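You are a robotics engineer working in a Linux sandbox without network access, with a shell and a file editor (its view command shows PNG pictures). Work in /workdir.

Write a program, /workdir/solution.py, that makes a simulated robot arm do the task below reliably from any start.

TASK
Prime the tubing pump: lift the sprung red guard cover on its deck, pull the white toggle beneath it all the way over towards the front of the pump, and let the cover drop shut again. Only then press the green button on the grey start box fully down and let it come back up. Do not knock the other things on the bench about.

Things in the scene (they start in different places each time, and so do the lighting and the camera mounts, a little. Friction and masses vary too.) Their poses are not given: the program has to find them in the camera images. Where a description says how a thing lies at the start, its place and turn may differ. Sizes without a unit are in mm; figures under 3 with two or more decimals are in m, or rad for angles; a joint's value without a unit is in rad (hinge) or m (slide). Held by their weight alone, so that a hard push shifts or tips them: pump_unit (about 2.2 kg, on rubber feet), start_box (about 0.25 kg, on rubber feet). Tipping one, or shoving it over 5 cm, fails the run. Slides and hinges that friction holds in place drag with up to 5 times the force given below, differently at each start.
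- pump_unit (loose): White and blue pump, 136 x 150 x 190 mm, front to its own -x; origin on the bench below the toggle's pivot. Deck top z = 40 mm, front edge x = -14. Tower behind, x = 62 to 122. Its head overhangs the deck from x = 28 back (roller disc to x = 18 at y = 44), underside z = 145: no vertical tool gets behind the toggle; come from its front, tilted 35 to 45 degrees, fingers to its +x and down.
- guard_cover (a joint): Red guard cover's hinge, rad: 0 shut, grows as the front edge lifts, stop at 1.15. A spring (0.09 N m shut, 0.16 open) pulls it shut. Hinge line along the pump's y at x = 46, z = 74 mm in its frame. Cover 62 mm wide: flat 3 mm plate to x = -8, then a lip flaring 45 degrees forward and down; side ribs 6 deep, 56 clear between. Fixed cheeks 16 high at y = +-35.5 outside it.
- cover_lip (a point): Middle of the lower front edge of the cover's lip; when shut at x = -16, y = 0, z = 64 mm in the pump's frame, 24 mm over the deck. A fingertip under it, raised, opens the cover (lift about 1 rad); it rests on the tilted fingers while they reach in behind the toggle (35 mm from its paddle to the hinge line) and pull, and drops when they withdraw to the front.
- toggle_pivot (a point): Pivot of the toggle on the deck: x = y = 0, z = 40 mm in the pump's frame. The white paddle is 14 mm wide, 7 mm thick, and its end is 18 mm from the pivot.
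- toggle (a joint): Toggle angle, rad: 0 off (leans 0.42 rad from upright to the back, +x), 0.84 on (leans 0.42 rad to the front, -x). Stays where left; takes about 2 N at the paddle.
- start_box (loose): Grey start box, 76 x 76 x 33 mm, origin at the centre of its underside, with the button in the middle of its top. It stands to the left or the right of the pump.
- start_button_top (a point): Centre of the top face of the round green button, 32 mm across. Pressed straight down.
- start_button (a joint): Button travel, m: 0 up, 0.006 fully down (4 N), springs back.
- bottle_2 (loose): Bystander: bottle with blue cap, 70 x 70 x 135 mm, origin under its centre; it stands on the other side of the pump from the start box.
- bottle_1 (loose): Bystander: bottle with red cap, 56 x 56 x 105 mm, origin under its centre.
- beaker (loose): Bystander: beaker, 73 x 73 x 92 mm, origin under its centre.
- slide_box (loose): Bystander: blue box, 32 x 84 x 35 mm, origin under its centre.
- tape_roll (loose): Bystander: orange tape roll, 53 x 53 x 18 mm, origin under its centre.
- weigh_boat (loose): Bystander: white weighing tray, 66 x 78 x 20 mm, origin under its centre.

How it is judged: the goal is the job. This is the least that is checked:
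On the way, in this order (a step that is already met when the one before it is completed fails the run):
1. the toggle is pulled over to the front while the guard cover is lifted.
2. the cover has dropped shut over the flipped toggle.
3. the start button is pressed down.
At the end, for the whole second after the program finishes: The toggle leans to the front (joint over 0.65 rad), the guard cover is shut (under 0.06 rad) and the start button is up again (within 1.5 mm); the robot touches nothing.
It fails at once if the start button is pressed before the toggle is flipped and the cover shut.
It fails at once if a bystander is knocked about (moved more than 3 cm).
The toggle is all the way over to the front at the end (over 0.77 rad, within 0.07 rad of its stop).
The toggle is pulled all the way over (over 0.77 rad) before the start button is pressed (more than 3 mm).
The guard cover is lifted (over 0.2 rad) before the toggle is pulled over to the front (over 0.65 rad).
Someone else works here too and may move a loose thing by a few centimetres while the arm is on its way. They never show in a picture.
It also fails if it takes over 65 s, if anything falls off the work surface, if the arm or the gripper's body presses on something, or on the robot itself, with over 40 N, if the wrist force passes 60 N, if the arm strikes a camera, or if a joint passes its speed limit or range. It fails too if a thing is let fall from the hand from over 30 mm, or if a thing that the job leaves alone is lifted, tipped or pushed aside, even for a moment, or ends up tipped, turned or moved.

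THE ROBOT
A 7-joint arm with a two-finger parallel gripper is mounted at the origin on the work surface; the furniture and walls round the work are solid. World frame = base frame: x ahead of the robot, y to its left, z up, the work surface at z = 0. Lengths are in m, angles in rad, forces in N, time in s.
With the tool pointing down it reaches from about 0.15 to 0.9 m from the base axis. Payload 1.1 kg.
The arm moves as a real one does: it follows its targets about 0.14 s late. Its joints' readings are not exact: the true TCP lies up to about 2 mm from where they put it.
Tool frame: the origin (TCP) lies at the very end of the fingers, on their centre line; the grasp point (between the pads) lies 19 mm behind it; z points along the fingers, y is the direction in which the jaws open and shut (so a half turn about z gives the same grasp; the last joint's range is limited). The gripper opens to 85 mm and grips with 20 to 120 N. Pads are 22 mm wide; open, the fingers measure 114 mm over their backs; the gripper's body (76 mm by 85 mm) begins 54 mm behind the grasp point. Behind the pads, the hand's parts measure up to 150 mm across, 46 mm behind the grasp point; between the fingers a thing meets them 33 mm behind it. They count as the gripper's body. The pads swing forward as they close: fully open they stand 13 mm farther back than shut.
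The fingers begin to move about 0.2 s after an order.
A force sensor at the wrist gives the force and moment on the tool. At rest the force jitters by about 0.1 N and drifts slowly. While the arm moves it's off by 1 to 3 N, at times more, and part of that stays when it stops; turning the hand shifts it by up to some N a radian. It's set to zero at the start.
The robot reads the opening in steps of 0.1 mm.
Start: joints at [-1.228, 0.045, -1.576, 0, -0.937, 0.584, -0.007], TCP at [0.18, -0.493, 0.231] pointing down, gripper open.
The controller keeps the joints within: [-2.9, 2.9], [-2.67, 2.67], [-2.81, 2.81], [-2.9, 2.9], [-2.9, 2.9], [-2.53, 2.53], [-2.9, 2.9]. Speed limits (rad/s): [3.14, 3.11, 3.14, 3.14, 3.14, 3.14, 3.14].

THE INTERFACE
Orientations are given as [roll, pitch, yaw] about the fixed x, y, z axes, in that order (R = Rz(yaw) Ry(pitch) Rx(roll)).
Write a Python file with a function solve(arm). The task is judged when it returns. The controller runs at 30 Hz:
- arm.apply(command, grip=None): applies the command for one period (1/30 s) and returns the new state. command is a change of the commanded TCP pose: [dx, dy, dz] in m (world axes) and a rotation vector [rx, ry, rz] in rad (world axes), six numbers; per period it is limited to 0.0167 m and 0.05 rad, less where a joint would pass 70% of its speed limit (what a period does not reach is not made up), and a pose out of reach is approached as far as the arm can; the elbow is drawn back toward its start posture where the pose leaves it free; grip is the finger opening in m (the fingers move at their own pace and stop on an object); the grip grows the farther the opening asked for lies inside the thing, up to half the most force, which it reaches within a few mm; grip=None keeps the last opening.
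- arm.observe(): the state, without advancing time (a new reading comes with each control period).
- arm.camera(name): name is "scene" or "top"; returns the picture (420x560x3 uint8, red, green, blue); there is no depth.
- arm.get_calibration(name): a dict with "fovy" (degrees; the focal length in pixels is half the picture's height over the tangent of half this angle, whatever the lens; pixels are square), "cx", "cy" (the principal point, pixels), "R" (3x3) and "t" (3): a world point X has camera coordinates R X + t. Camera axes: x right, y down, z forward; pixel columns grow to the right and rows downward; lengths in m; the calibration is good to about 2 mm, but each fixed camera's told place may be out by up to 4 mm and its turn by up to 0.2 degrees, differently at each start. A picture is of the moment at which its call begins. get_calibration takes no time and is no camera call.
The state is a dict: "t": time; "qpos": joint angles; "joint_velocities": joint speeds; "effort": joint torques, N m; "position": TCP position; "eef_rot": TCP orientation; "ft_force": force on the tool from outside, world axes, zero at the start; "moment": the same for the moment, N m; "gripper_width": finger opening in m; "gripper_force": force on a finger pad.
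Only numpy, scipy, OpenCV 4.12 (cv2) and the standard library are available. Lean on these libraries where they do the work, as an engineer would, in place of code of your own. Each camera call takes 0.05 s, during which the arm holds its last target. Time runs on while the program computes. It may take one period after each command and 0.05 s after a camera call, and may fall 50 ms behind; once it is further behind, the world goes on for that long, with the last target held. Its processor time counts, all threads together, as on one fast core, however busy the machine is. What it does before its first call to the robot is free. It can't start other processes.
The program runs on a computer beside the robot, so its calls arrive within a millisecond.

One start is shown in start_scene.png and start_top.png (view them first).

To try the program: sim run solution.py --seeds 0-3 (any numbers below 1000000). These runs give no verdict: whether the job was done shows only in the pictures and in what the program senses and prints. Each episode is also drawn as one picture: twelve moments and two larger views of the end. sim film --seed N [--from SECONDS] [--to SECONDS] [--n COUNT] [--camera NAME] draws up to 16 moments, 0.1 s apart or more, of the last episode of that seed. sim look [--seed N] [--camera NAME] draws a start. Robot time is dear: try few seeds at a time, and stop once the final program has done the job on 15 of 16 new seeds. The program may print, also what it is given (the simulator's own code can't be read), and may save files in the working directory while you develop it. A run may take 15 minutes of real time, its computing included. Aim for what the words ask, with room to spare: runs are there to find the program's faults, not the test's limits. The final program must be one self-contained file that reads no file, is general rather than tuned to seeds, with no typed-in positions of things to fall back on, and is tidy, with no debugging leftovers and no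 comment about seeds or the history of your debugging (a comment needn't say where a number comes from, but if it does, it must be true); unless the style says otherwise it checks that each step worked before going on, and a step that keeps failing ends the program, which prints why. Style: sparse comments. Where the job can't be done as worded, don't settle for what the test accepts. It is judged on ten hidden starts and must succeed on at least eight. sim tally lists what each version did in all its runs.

View /workdir/start_scene.png

View /workdir/start_top.png

```bash
cd /workdir; ls -la; sim --help; sim run --help; sim film --help; sim look --help; nproc; python3 -c "import cv2,scipy,matplotlib;print(1)"
```

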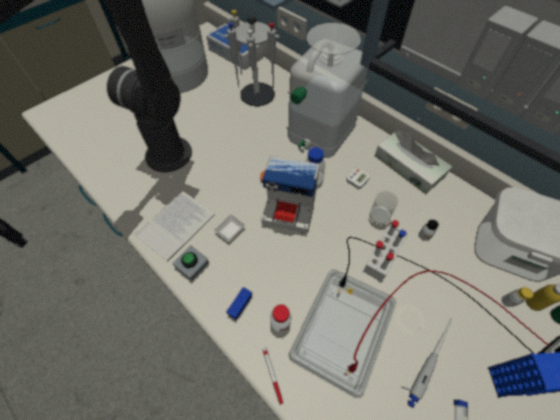

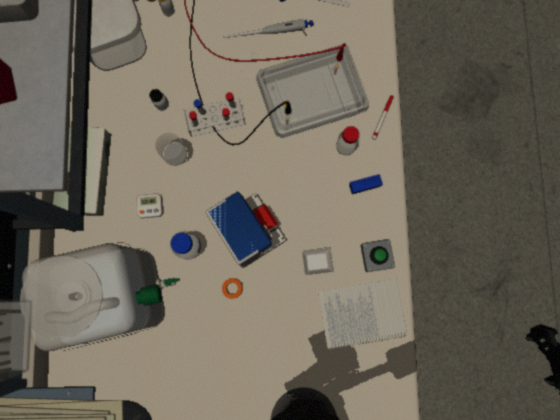

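```text
total 696
drwxr-xr-x  3 agent agent   4096 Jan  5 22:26 .
drwxr-xr-x 23 root  root    4096 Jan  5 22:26 ..
drwxr-xr-x  2 agent agent   4096 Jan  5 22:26 pics
-rw-r--r--  1 agent agent 364063 Jan  1  1970 start_scene.png
-rw-r--r--  1 agent agent 333816 Jan  1  1970 start_top.png
usage: sim [-h] {run,look,film,tally} ...

positional arguments:
  {run,look,film,tally}

options:
  -h, --help            show this help message and exit
usage: sim run [-h] [--seeds SEEDS] [--film] program

positional arguments:
  program

options:
  -h, --help     show this help message and exit
  --seeds SEEDS
  --film
usage: sim film [-h] [--seed SEED] [--from START] [--to STOP] [--n N]
                [--camera CAMERA]

options:
  -h, --help       show this help message and exit
  --seed SEED
  --from START
  --to STOP
  --n N
  --camera CAMERA
usage: sim look [-h] [--seed SEED] [--camera CAMERA]

options:
  -h, --help       show this help message and exit
  --seed SEED
  --camera CAMERA
4
Traceback (most recent call last):
  File "<string>", line 1, in <module>
    import cv2,scipy,matplotlib;print(1)
    ^^^^^^^^^^^^^^^^^^^^^^^^^^^
ModuleNotFoundError: No module named 'matplotlib'
```

```bash
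cd /workdir; mkdir -p data; cat > cap.py <<'E'
import numpy as np, pickle, os, time
def solve(arm):
    d={'s':arm.observe()}
    for n in('scene','top'):
        d[n]=[arm.camera(n) for _ in range(4)]; d[n+'_cal']=arm.get_calibration(n)
    k=len(os.listdir('data'))
    name='data/%d.pkl'%int(abs(d['top_cal']['t'][0])*1e7)
    pickle.dump(d,open(name,'wb'))
    print(name)
    if k==0: print(d['s'],d['scene_cal'],d['top_cal'])
E
sim run cap.py --seeds 0-11; ls data pics
```

```text
seed 0: ran (1.7 s)
  peaks (forces smoothed over 0.04 s; joint_speed as a share of its limit): {'wrist_N': 0.02, 'joint_speed': 0.0}
  printed:
    data/891311.pkl
seed 1: ran (1.7 s)
  peaks (forces smoothed over 0.04 s; joint_speed as a share of its limit): {'wrist_N': 0.02, 'joint_speed': 0.0}
  printed:
    data/809077.pkl
    {'t': 0.0, 'qpos': array([-1.22749962e+00,  4.52042694e-02, -1.57654099e+00,  7.56181370e-05,
           -9.36931996e-01,  5.84401419e-01, -7.50090395e-03]), 'joint_velocities': array([-0.00255452, -0.0001994 ,  0.00294062,  0.00240411,  0.00178856,
            0.00193649,  0.00108661]), 'effort': array([-3.19374859e-02, -2.28942073e+01,  2.14299826e+01, -6.46476881e-01,
            1.56857517e+00,  1.52017814e-02,  3.51559229e-02]), 'position': array([ 0.18027993, -0.49261087,  0.23058234]), 'eef_rot': array([-3.14150599e+00,  1.48540958e-03, -1.22000245e+00]), 'ft_force': array([0., 0., 0.]), 'moment': array([ 0.00302151, -0.00691308,  0.00204531]), 'gripper_force': 0.0, 'gripper_width': 0.0854} {'fovy': 62.70502122244933, 'cx': 281.7750182786829, 'cy': 208.73194414806812, 'R': array([[ 0.74415622,  0.66800407,  0.00144127],
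           [ 0.56554737, -0.62886832, -0.53355487],
           [-0.35551046,  0.39786328, -0.84576422]]), 't': array([-0.46148239, -0.214696  ,  1.23475854])} {'fovy': 44.25278699710357, 'cx': 273.5388458093623, 'cy': 209.5942025256799, 'R': array([[-0.01926493, -0.9997982 ,  0.00569446],
           [-0.99294101,  0.01846549, -0.11716301],
           [ 0.11703421, -0.0079114 , -0.99309637]]), 't': array([0.08090771, 0.50043148, 1.32260995])}
seed 2: ran (1.7 s)
  peaks (forces smoothed over 0.04 s; joint_speed as a share of its limit): {'wrist_N': 0.02, 'joint_speed': 0.0}
  printed:
    data/938415.pkl
seed 3: ran (1.7 s)
  peaks (forces smoothed over 0.04 s; joint_speed as a share of its limit): {'wrist_N': 0.02, 'joint_speed': 0.0}
  printed:
    data/867382.pkl
seed 4: ran (1.7 s)
  peaks (forces smoothed over 0.04 s; joint_speed as a share of its limit): {'wrist_N': 0.02, 'joint_speed': 0.0}
  printed:
    data/851520.pkl
seed 5: ran (1.7 s)
  peaks (forces smoothed over 0.04 s; joint_speed as a share of its limit): {'wrist_N': 0.02, 'joint_speed': 0.0}
  printed:
    data/853245.pkl
seed 6: ran (1.7 s)
  peaks (forces smoothed over 0.04 s; joint_speed as a share of its limit): {'wrist_N': 0.02, 'joint_speed': 0.0}
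  printed:
    data/581264.pkl
seed 7: ran (1.7 s)
  peaks (forces smoothed over 0.04 s; joint_speed as a share of its limit): {'wrist_N': 0.02, 'joint_speed': 0.0}
  printed:
    data/630049.pkl
seed 8: ran (1.7 s)
  peaks (forces smoothed over 0.04 s; joint_speed as a share of its limit): {'wrist_N': 0.02, 'joint_speed': 0.0}
  printed:
    data/834527.pkl
seed 9: ran (1.7 s)
  peaks (forces smoothed over 0.04 s; joint_speed as a share of its limit): {'wrist_N': 0.02, 'joint_speed': 0.0}
  printed:
    data/888240.pkl
seed 10: ran (1.7 s)
  peaks (forces smoothed over 0.04 s; joint_speed as a share of its limit): {'wrist_N': 0.02, 'joint_speed': 0.0}
  printed:
    data/717534.pkl
seed 11: ran (1.7 s)
  peaks (forces smoothed over 0.04 s; joint_speed as a share of its limit): {'wrist_N': 0.02, 'joint_speed': 0.0}
  printed:
    data/759062.pkl
12 run
data:
581264.pkl
630049.pkl
717534.pkl
759062.pkl
809077.pkl
834527.pkl
851520.pkl
853245.pkl
867382.pkl
888240.pkl
891311.pkl
938415.pkl

pics:
```

```bash
cd /workdir; i=0; for n in 891311 809077 938415 867382 851520 853245 581264 630049 834527 888240 717534 759062; do mv data/$n.pkl data/s$i.pkl; i=$((i+1)); done
cat > v1.py <<'E'
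import pickle,cv2,numpy as np
D=[pickle.load(open(f'data/s{i}.pkl','rb')) for i in range(12)]
for n in('scene','top'):
    im=[d[n][0][...,::-1] for d in D]
    cv2.imwrite(f'm_{n}.png',np.vstack([np.hstack(im[i:i+3]) for i in range(0,12,3)]))
for d in D:
  for n in ('scene','top'):
    c=d[n+'_cal'];print(n,(-c['R'].T@c['t']).round(3),round(c['fovy'],2),round(c['cx'],1),round(c['cy'],1),np.std(np.array(d[n],float),axis=0).mean())
E
python3 v1.py; ls . pics
```

View /workdir/m_top.png

View /workdir/m_scene.png

```text
scene [ 0.888 -0.336  0.926] 62.71 281.8 208.7 1.3077832255676922
top [0.341 0.094 1.375] 44.25 273.5 209.6 1.1747772691151526
scene [ 0.904 -0.318  0.93 ] 62.71 281.8 208.7 1.3330504159013785
top [0.344 0.082 1.372] 44.25 273.5 209.6 1.1839750503697677
scene [ 0.884 -0.338  0.936] 62.71 281.8 208.7 1.3772235662410808
top [0.328 0.076 1.398] 44.25 273.5 209.6 1.182696951712729
scene [ 0.893 -0.326  0.941] 62.71 281.8 208.7 1.4017658463572813
top [0.344 0.075 1.394] 44.25 273.5 209.6 1.185045601599064
scene [ 0.9   -0.315  0.95 ] 62.71 281.8 208.7 1.352924177770427
top [0.345 0.081 1.369] 44.25 273.5 209.6 1.1542413203778465
scene [ 0.894 -0.309  0.928] 62.71 281.8 208.7 1.3811019117898304
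top [0.319 0.081 1.399] 44.25 273.5 209.6 1.1860010048776097
scene [ 0.906 -0.31   0.951] 62.71 281.8 208.7 1.3410708437525483
top [0.328 0.062 1.398] 44.25 273.5 209.6 1.2087305520074456
scene [ 0.875 -0.331  0.924] 62.71 281.8 208.7 1.3526473046649905
top [0.345 0.092 1.368] 44.25 273.5 209.6 1.2138035282176953
scene [ 0.872 -0.318  0.947] 62.71 281.8 208.7 1.3131254834752342
top [0.318 0.089 1.388] 44.25 273.5 209.6 1.1668530106195274
scene [ 0.886 -0.305  0.927] 62.71 281.8 208.7 1.368643380004335
top [0.316 0.075 1.395] 44.25 273.5 209.6 1.2329760119325084
scene [ 0.875 -0.316  0.925] 62.71 281.8 208.7 1.2979035498925133
top [0.332 0.079 1.402] 44.25 273.5 209.6 1.150138656375744
scene [ 0.876 -0.313  0.948] 62.71 281.8 208.7 1.3950040809979394
top [0.321 0.08  1.369] 44.25 273.5 209.6 1.1828660300202765
.:
cap.py
data
m_scene.png
m_top.png
pics
start_scene.png
start_top.png
v1.py

pics:
```

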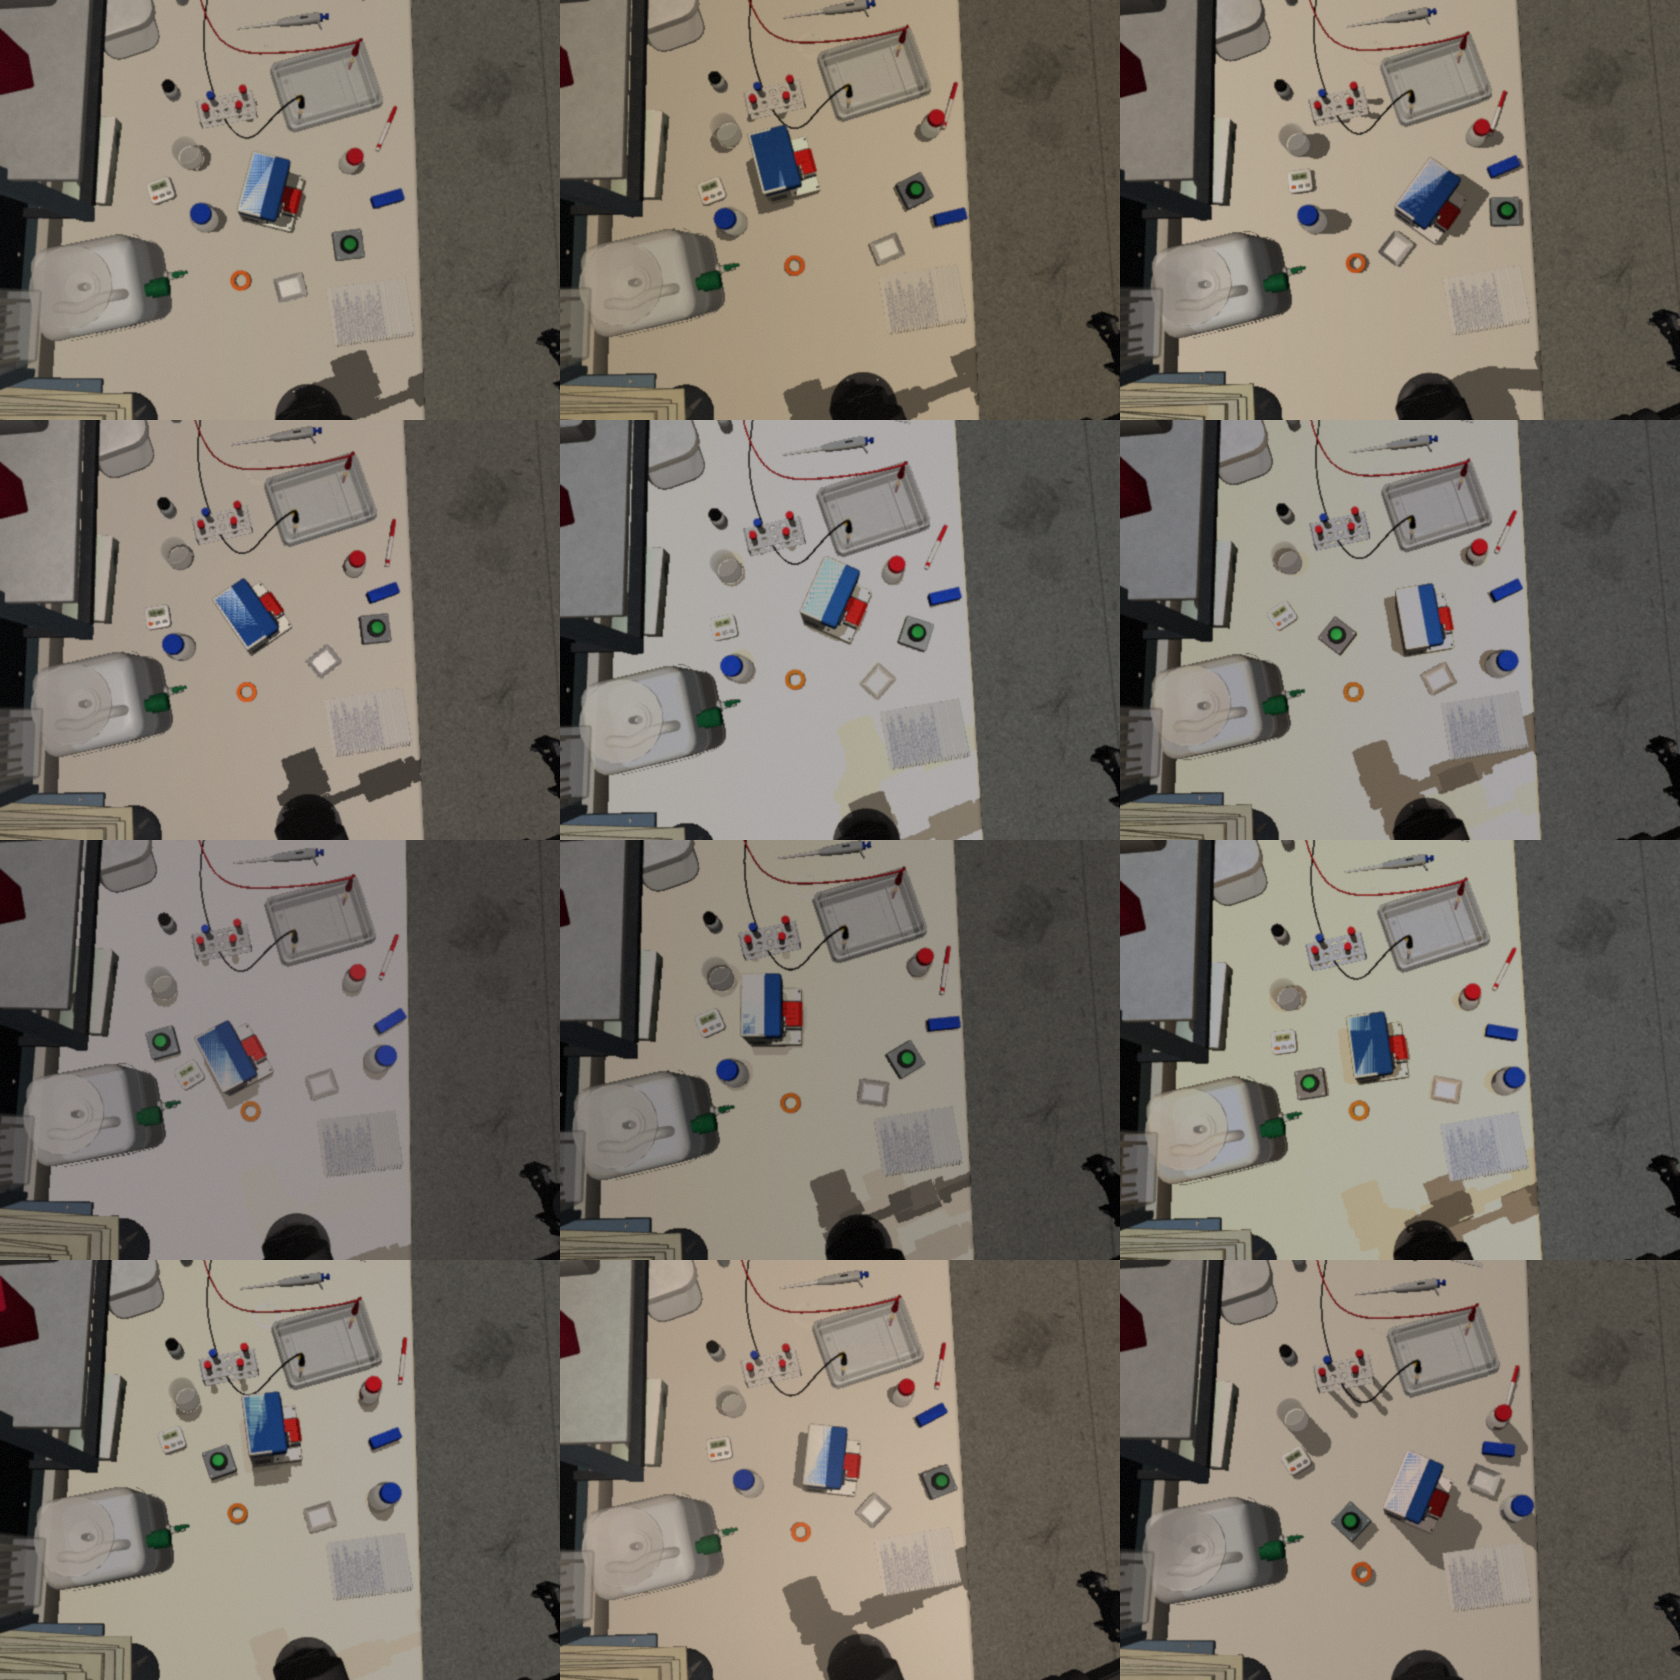

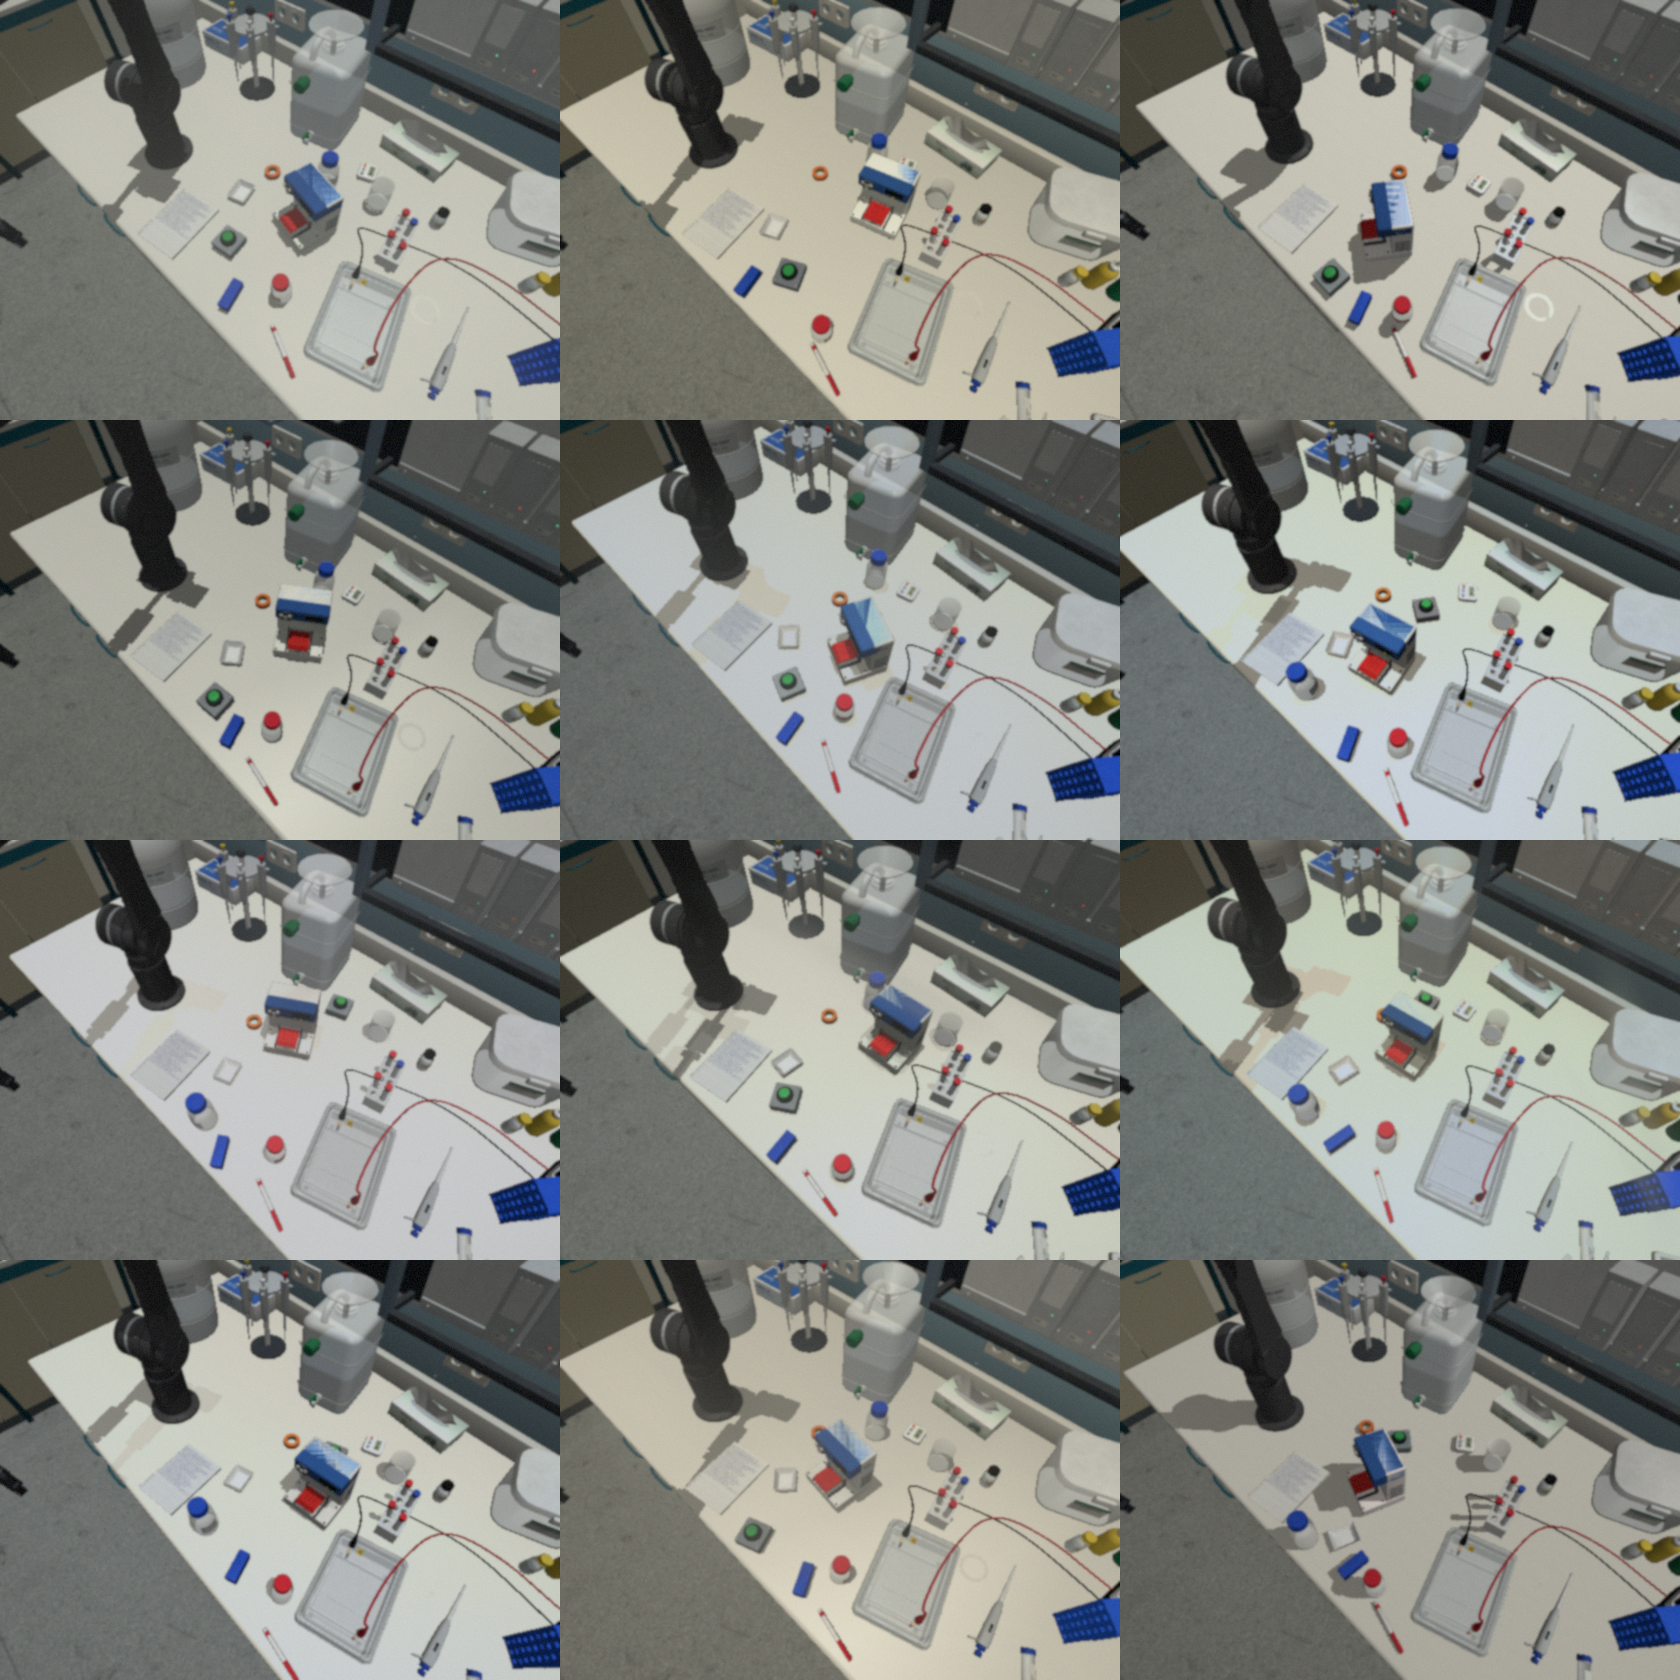

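```bash
cd /workdir; cat > v2.py <<'E'
import pickle,cv2,numpy as np
D=[pickle.load(open(f'data/s{i}.pkl','rb')) for i in range(12)]
top=[(272,190),(225,163),(312,200),(252,196),(275,180),(305,200),(235,215),(210,170),(258,207),(272,168),(272,200),(298,230)]
sc=[(308,205),(325,195),(265,220),(302,203),(302,215),(265,228),(290,180),(335,192),(290,197),(322,220),(285,205),(260,208)]
for n,P in(('scene',sc),('top',top)):
    im=[cv2.resize(np.mean(d[n],0).astype(np.uint8)[y-50:y+50,x-50:x+50,::-1],None,fx=5,fy=5,interpolation=cv2.INTER_CUBIC) for d,(x,y) in zip(D,P)]
    cv2.imwrite(f'm_{n}.png',np.vstack([np.hstack(im[i:i+4]) for i in range(0,12,4)]))
E
python3 v2.py
```

View /workdir/m_top.png

View /workdir/m_scene.png

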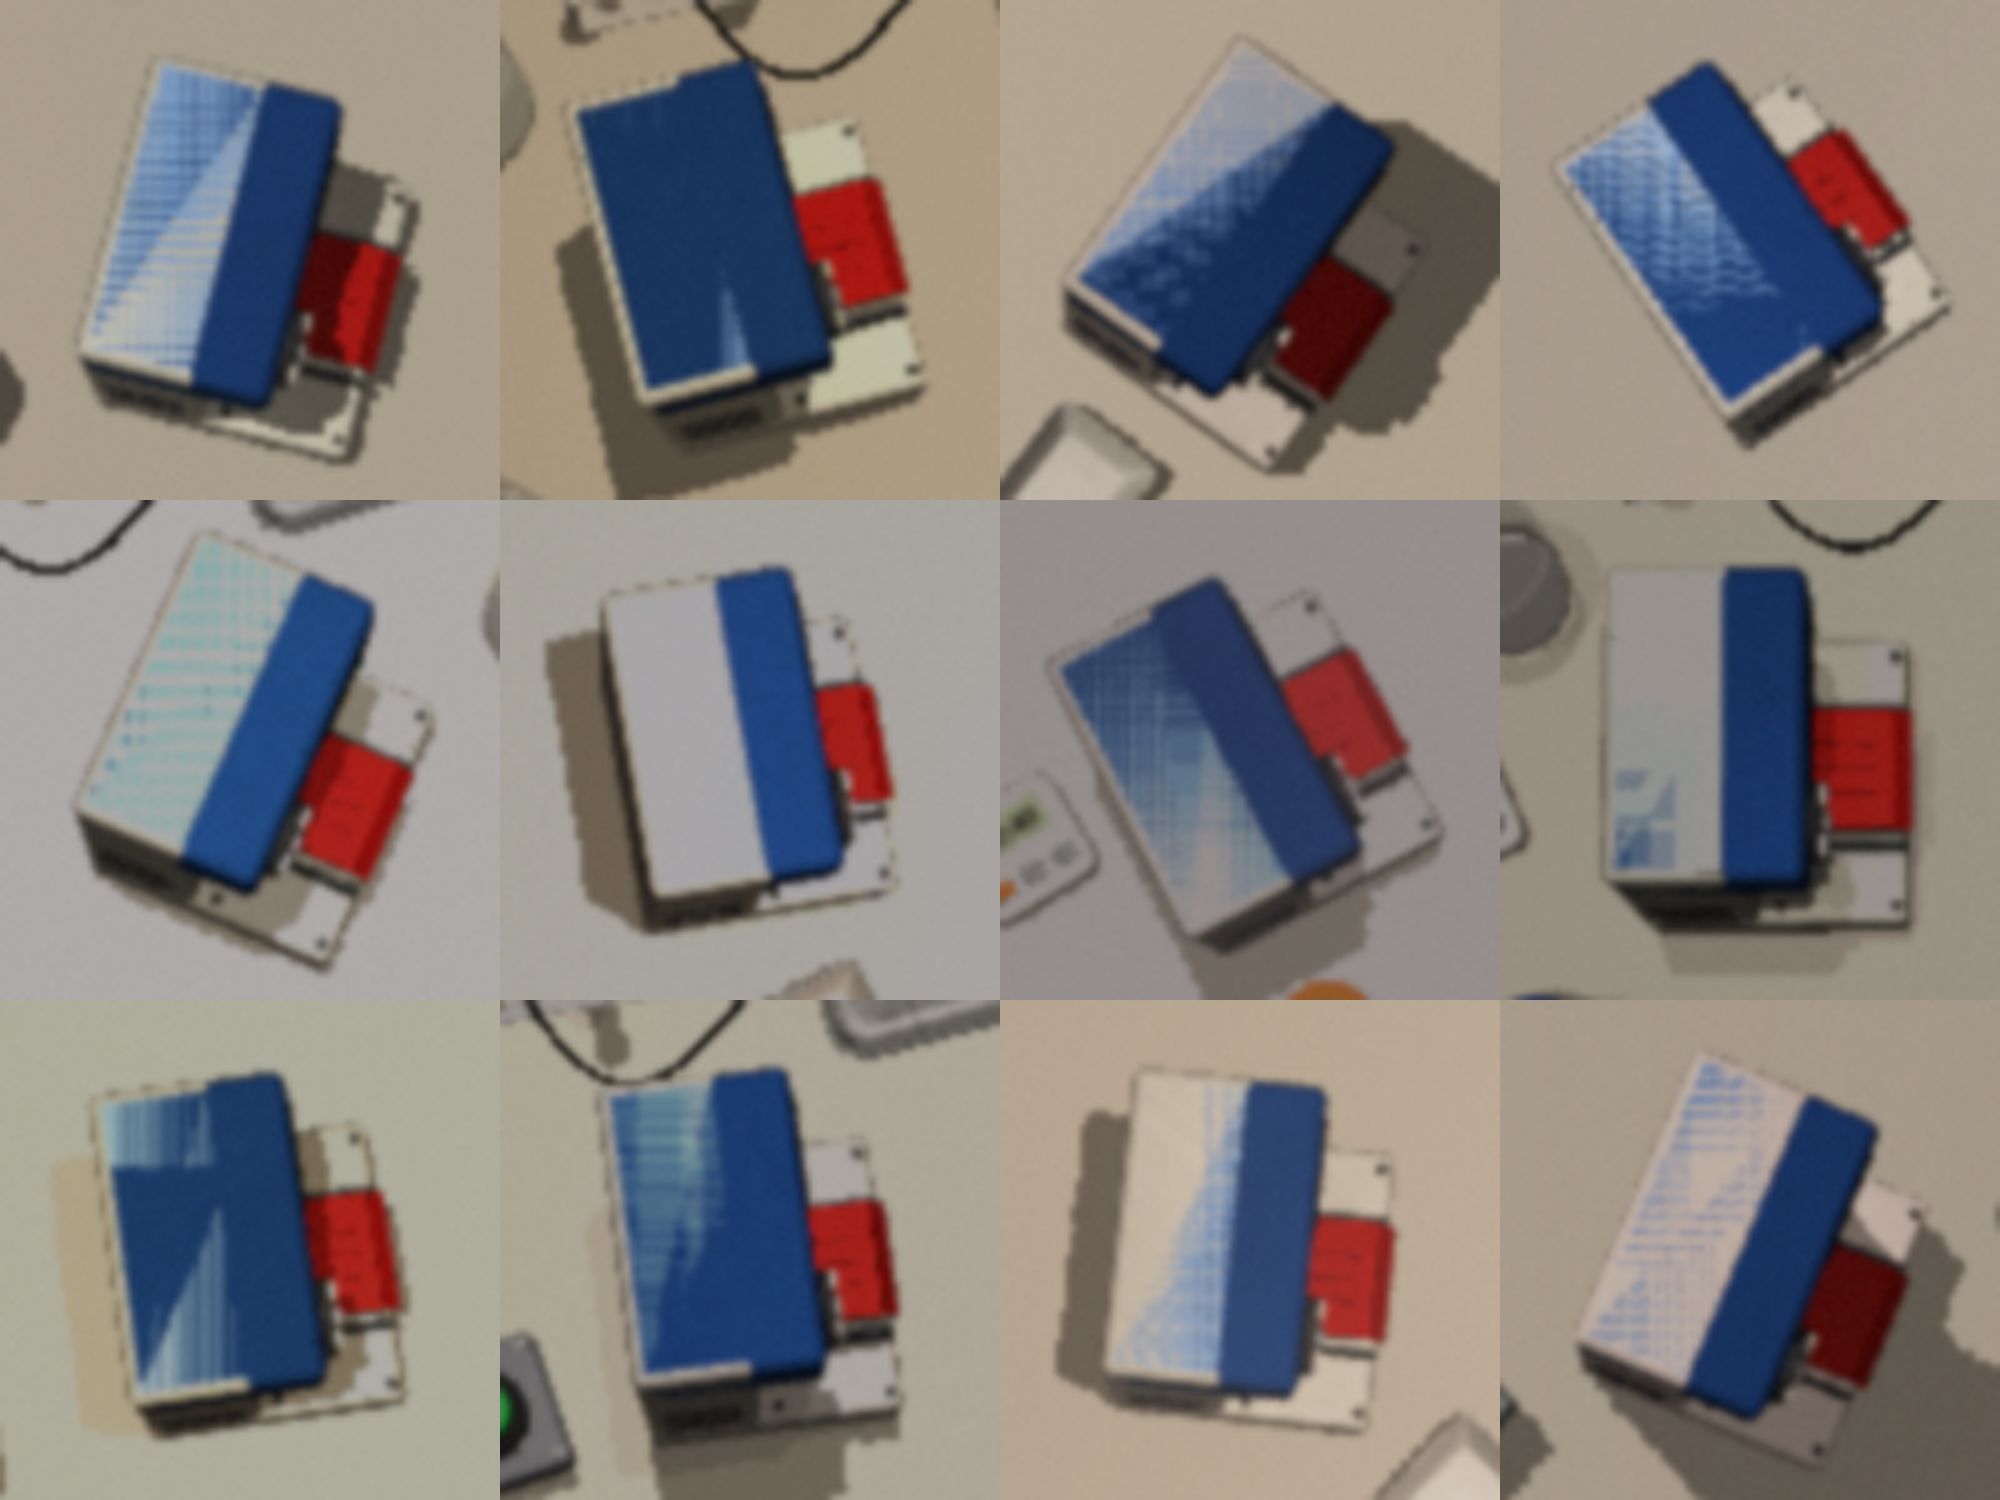

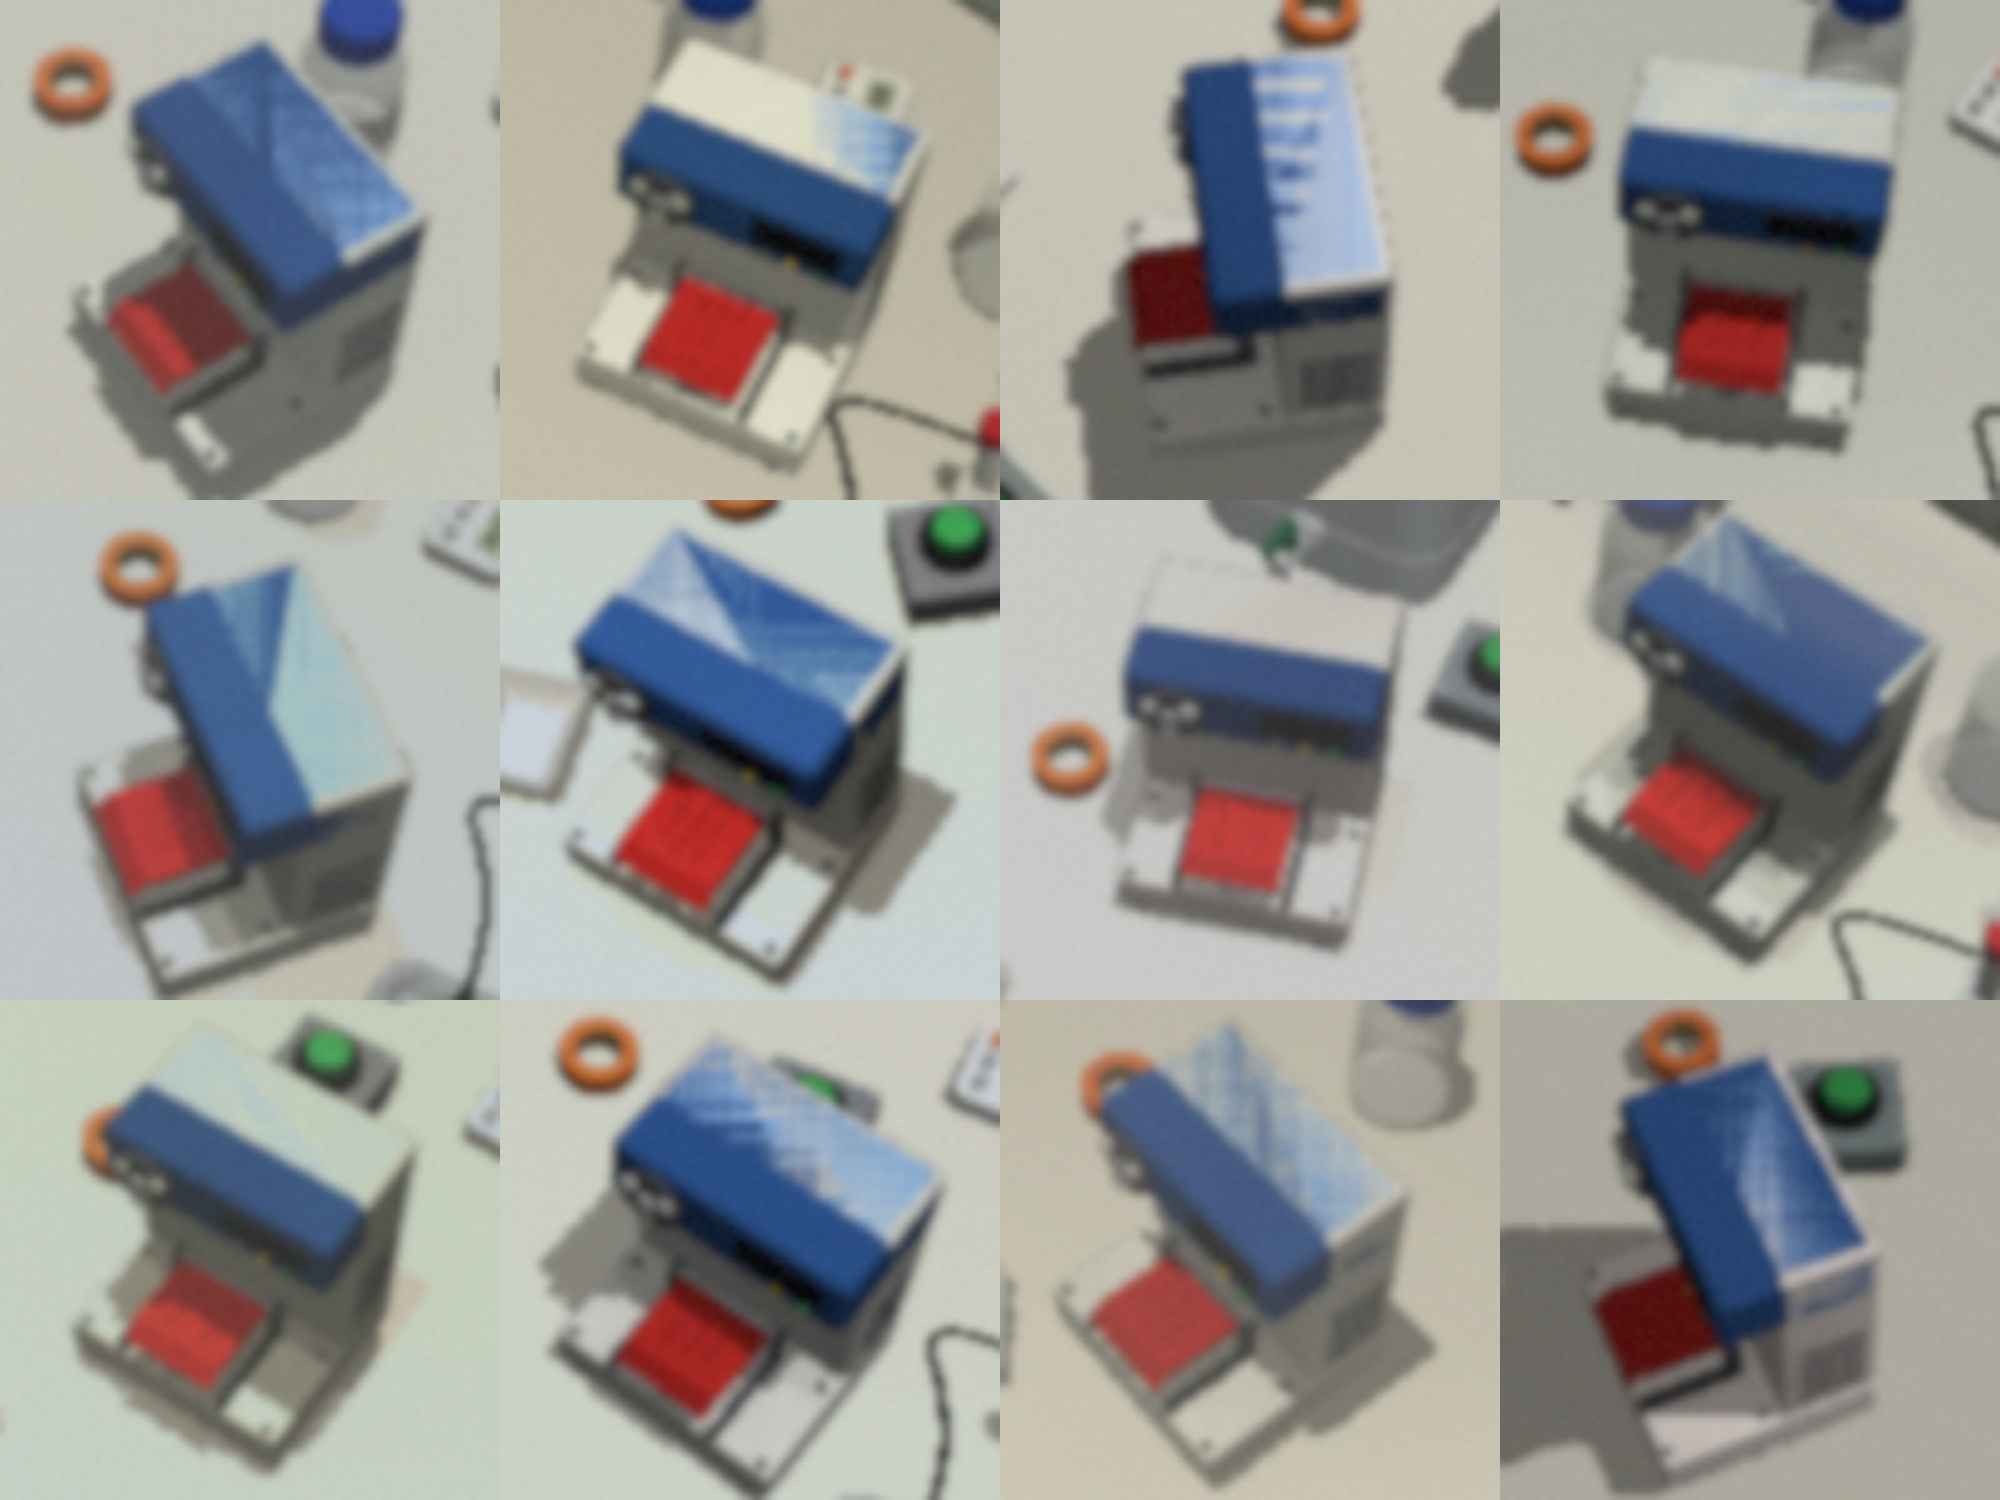

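```bash
cd /workdir; cat > vis.py <<'E'
import cv2
import numpy as np
from scipy.ndimage import map_coordinates
from scipy.optimize import minimize
from scipy.spatial.transform import Rotation

MM = 1e-3
BUTTON_TOP = 45 * MM
BUTTON_RADIUS = 16 * MM


class View:
    """One camera's picture as colour maps, with its projection."""

    def __init__(self, arm, name):
        picture = np.mean([arm.camera(name) for _ in range(2)], axis=0, dtype=np.float32)
        cal = arm.get_calibration(name)
        self.R, self.t = np.asarray(cal["R"]), np.asarray(cal["t"])
        self.eye = -self.R.T @ self.t
        self.centre = np.array([cal["cx"], cal["cy"]])
        self.focal = picture.shape[0] / 2 / np.tan(np.radians(cal["fovy"]) / 2)
        # The bench fills the middle of the picture and serves as the white reference.
        h, w = picture.shape[:2]
        white = np.percentile(picture[h // 4:3 * h // 4:3, w // 4:3 * w // 4:3], 70, axis=(0, 1))
        r, g, b = cv2.split(picture / white.astype(np.float32))
        self.value = np.maximum(np.maximum(r, g), b)
        self.chroma = {"red": r - np.maximum(g, b), "green": g - np.maximum(r, b), "blue": b - r}
        self.mask = {k: (c > 0.25 * self.value + 0.05).astype(np.float32) for k, c in self.chroma.items()}

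    def project(self, points):
        local = points @ self.R.T + self.t
        return self.centre + self.focal * local[..., :2] / local[..., 2:]

    def on_plane(self, pixels, z):
        flat = (np.asarray(pixels, float) - self.centre) / self.focal
        rays = np.concatenate([flat, np.ones_like(flat[..., :1])], axis=-1) @ self.R
        return self.eye + rays * (z - self.eye[2]) / rays[..., 2:]

    def blobs(self, colour, min_area):
        count, labels, stats, _ = cv2.connectedComponentsWithStats(self.mask[colour].astype(np.uint8))
        return [np.argwhere(labels == i)[:, ::-1] for i in range(1, count)
                if stats[i, cv2.CC_STAT_AREA] >= min_area]


def sample(image, pixels):
    return map_coordinates(image, [pixels[..., 1], pixels[..., 0]], order=1)


def turn(yaw):
    c, s = np.cos(yaw), np.sin(yaw)
    return np.array([[c, -s, 0], [s, c, 0], [0, 0, 1]])


def to_world(pose, points):
    return points @ turn(pose[2]).T + [pose[0], pose[1], 0]


def patch(xs, ys, z):
    return np.array([(x, y, z) for x in np.linspace(*xs, 4) for y in np.linspace(*ys, 9)]) * MM


COVER_PATCH = patch((-10, 10), (-26, 26), 75)
HEAD_PATCH = patch((33, 57), (-68, 68), 190)
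HY=73; HX=28; LX=-17

def pump_outline(view, pose):
    """Edges of the cover and the head as (colour, points, inward directions in the picture)."""
    eye = turn(pose[2]).T @ (view.eye - [pose[0], pose[1], 0]) / MM
    z = 146 if eye[0] < 28 else 189
    edges = [("red", (LX, -27, 65), (LX, 27, 65)), ("blue", (HX, -68, z), (HX, 20, z))]
    for side in (-1, 1):
        z = 146 if side * eye[1] > 250 else 189
        edges.append(("blue", (33, HY * side, z), (58, HY * side, z)))
        z = 69 if side * eye[1] > 31 else 75
        edges.append(("red", (-10, 31 * side, z), (20, 31 * side, z)))
    middle = {"red": COVER_PATCH.mean(0), "blue": HEAD_PATCH.mean(0)}
    outline = []
    for colour, a, b in edges:
        points = np.linspace(a, b, int(np.linalg.norm(np.subtract(a, b)) / 2.5)) * MM
        pixels = view.project(to_world(pose, points))
        along = pixels[-1] - pixels[0]
        inward = np.array([-along[1], along[0]]) / np.linalg.norm(along)
        inward *= np.sign(inward @ (view.project(to_world(pose, middle[colour])) - pixels[0]))
        outline.append((colour, points, np.tile(inward, (len(points), 1))))
    return [(c, *(np.vstack([e[i] for e in outline if e[0] == c]) for i in (1, 2))) for c in middle]


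def climb(score, pose, step):
    scale = np.array([1, 1, 15]) * step
    simplex = np.vstack([np.zeros(3), np.eye(3)])
    best = minimize(lambda d: -score(pose + d * scale), np.zeros(3), method="Nelder-Mead",
                    options={"initial_simplex": simplex, "xatol": 0.03, "fatol": 1e-3})
    return pose + best.x * scale, -best.fun


def fit_outline(view, pose):
    for maps, blur, reach in ((view.mask, 2.0, 2.5), (view.mask, 1.0, 1.5), (view.chroma, 0.5, 1.0)):
        outline = [(cv2.GaussianBlur(maps[c], None, blur), p, n * reach) for c, p, n in pump_outline(view, pose)]

        def contrast(trial):
            steps = []
            for image, points, inward in outline:
                pixels = view.project(to_world(trial, points))
                steps.append(sample(image, pixels + inward) - sample(image, pixels - inward))
            return np.concatenate(steps).mean()

        pose, s = climb(contrast, pose, 2 * MM * blur)
        if blur==1.0: q=s
    return pose,q


def find_pump(view):
    def overlap(pose):
        red = sample(view.mask["red"], view.project(to_world(pose, COVER_PATCH))).mean()
        blue = sample(view.mask["blue"], view.project(to_world(pose, HEAD_PATCH))).mean()
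        return red * blue
    guesses = [np.array([*view.on_plane(blob.mean(0), 0.074)[:2] - turn(yaw)[:2, 0] * back, yaw])
               for blob in view.blobs("red", 80) for yaw in np.radians(np.arange(0, 360, 8)) for back in (0, 12 * MM)]
    guesses = sorted(guesses, key=overlap)[::-1][:6]
    return max((fit_outline(view, g) for g in guesses), key=lambda f:f[1])
E
cat > t1.py <<'E'
import pickle,time
from vis import *
class A:
    def __init__(s,d): s.d=d;s.i=0
    def camera(s,n): s.i+=1; return s.d[n][s.i%len(s.d[n])]
    def get_calibration(s,n): return s.d[n+'_cal']
if __name__=='__main__':
  D=[pickle.load(open(f'data/s{i}.pkl','rb')) for i in range(12)]
  ims=[]
  for d in D:
    P={};t=time.time();G={}
    for n in('top','scene'):
        v=View(A(d),n);p,q=find_pump(v);P[n]=(p,q)
        c=v.project(to_world(p,np.array([.03,0,.11]))).astype(int)-40
        im=cv2.resize(d[n][0][c[1]:c[1]+80,c[0]:c[0]+80,::-1],None,fx=4,fy=4,interpolation=cv2.INTER_CUBIC)
        for col,pts,_ in pump_outline(v,p):
            for u in v.project(to_world(p,pts)): cv2.circle(im,tuple(((u-c+.5)*4).astype(int).tolist()),1,(0,255,0),-1)
        ims.append(im); G[n]=(v,v.blobs('green',30))
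    print(P['top'][0].round(3),((P['top'][0]-P['scene'][0])*[1e3,1e3,57.3]).round(1),round(P['top'][1],2),round(P['scene'][1],2),round(time.time()-t,2))
    best=min((np.linalg.norm(G['top'][0].on_plane(a.mean(0),z)-G['scene'][0].on_plane(b.mean(0),z)),z,len(a),len(b)) for a in G['top'][1] for b in G['scene'][1] for z in np.arange(.025,.07,.001))
    print('    btn',np.round(best,4),[len(a) for a in G['top'][1]],[len(a) for a in G['scene'][1]])
  cv2.imwrite('m.png',np.vstack([np.hstack(ims[i:i+6]) for i in range(0,24,6)]))
E
python3 t1.py
```

View /workdir/m.png

```text
[0.552 0.043 1.355] [  3.3 -18.2   0.2] 0.76 0.53 0.27
    btn [1.90e-03 6.40e-02 1.32e+02 4.00e+01] [132, 31, 231] [40]
[0.624 0.138 1.828] [-5.2  4.6  2. ] 0.81 0.61 0.27
    btn [7.00e-04 3.80e-02 1.29e+02 1.14e+02] [129, 266] [114]
[ 0.49  -0.063  0.946] [ 3.2 -3.5  3.8] 0.78 0.72 0.27
    btn [9.00e-04 5.70e-02 1.30e+02 1.04e+02] [130, 224] [104]
[0.577 0.085 2.185] [-1.3 -0.7  1.2] 0.75 0.6 0.26
    btn [2.80e-03 5.10e-02 1.27e+02 1.04e+02] [127, 233] [104]
[0.578 0.009 1.159] [-3.7 -5.4 -0.9] 0.77 0.54 0.26
    btn [1.50e-03 4.70e-02 1.36e+02 7.60e+01] [136, 32, 349] [76]
[ 0.545 -0.058  1.744] [-3.2  1.1  1.1] 0.74 0.56 0.28
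    btn [7.0e-04 4.7e-02 1.3e+02 6.9e+01] [130, 317] [69]
[0.511 0.118 2.109] [-0.  -1.8  2.2] 0.79 0.53 0.26
    btn [8.00e-04 5.10e-02 1.15e+02 4.20e+01] [115, 166] [42]
[0.601 0.153 1.601] [  2.8 -20.6  -4.2] 0.81 0.55 0.28
    btn [1.40e-03 5.70e-02 1.32e+02 7.40e+01] [132, 270] [74]
[0.527 0.054 1.712] [ -3.4 -20.3  -3.1] 0.78 0.51 0.29
    btn [2.90e-03 4.50e-02 1.38e+02 4.30e+01] [138, 266] [43]
[0.625 0.043 1.734] [ 7.7 -2.4  2.7] 0.79 0.55 0.27
Traceback (most recent call last):
  File "/workdir/t1.py", line 20, in <module>
    best=min((np.linalg.norm(G['top'][0].on_plane(a.mean(0),z)-G['scene'][0].on_plane(b.mean(0),z)),z,len(a),len(b)) for a in G['top'][1] for b in G['scene'][1] for z in np.arange(.025,.07,.001))
ValueError: min() iterable argument is empty
```

```text
The path /workdir/m.png does not exist. Please provide a valid path.
```

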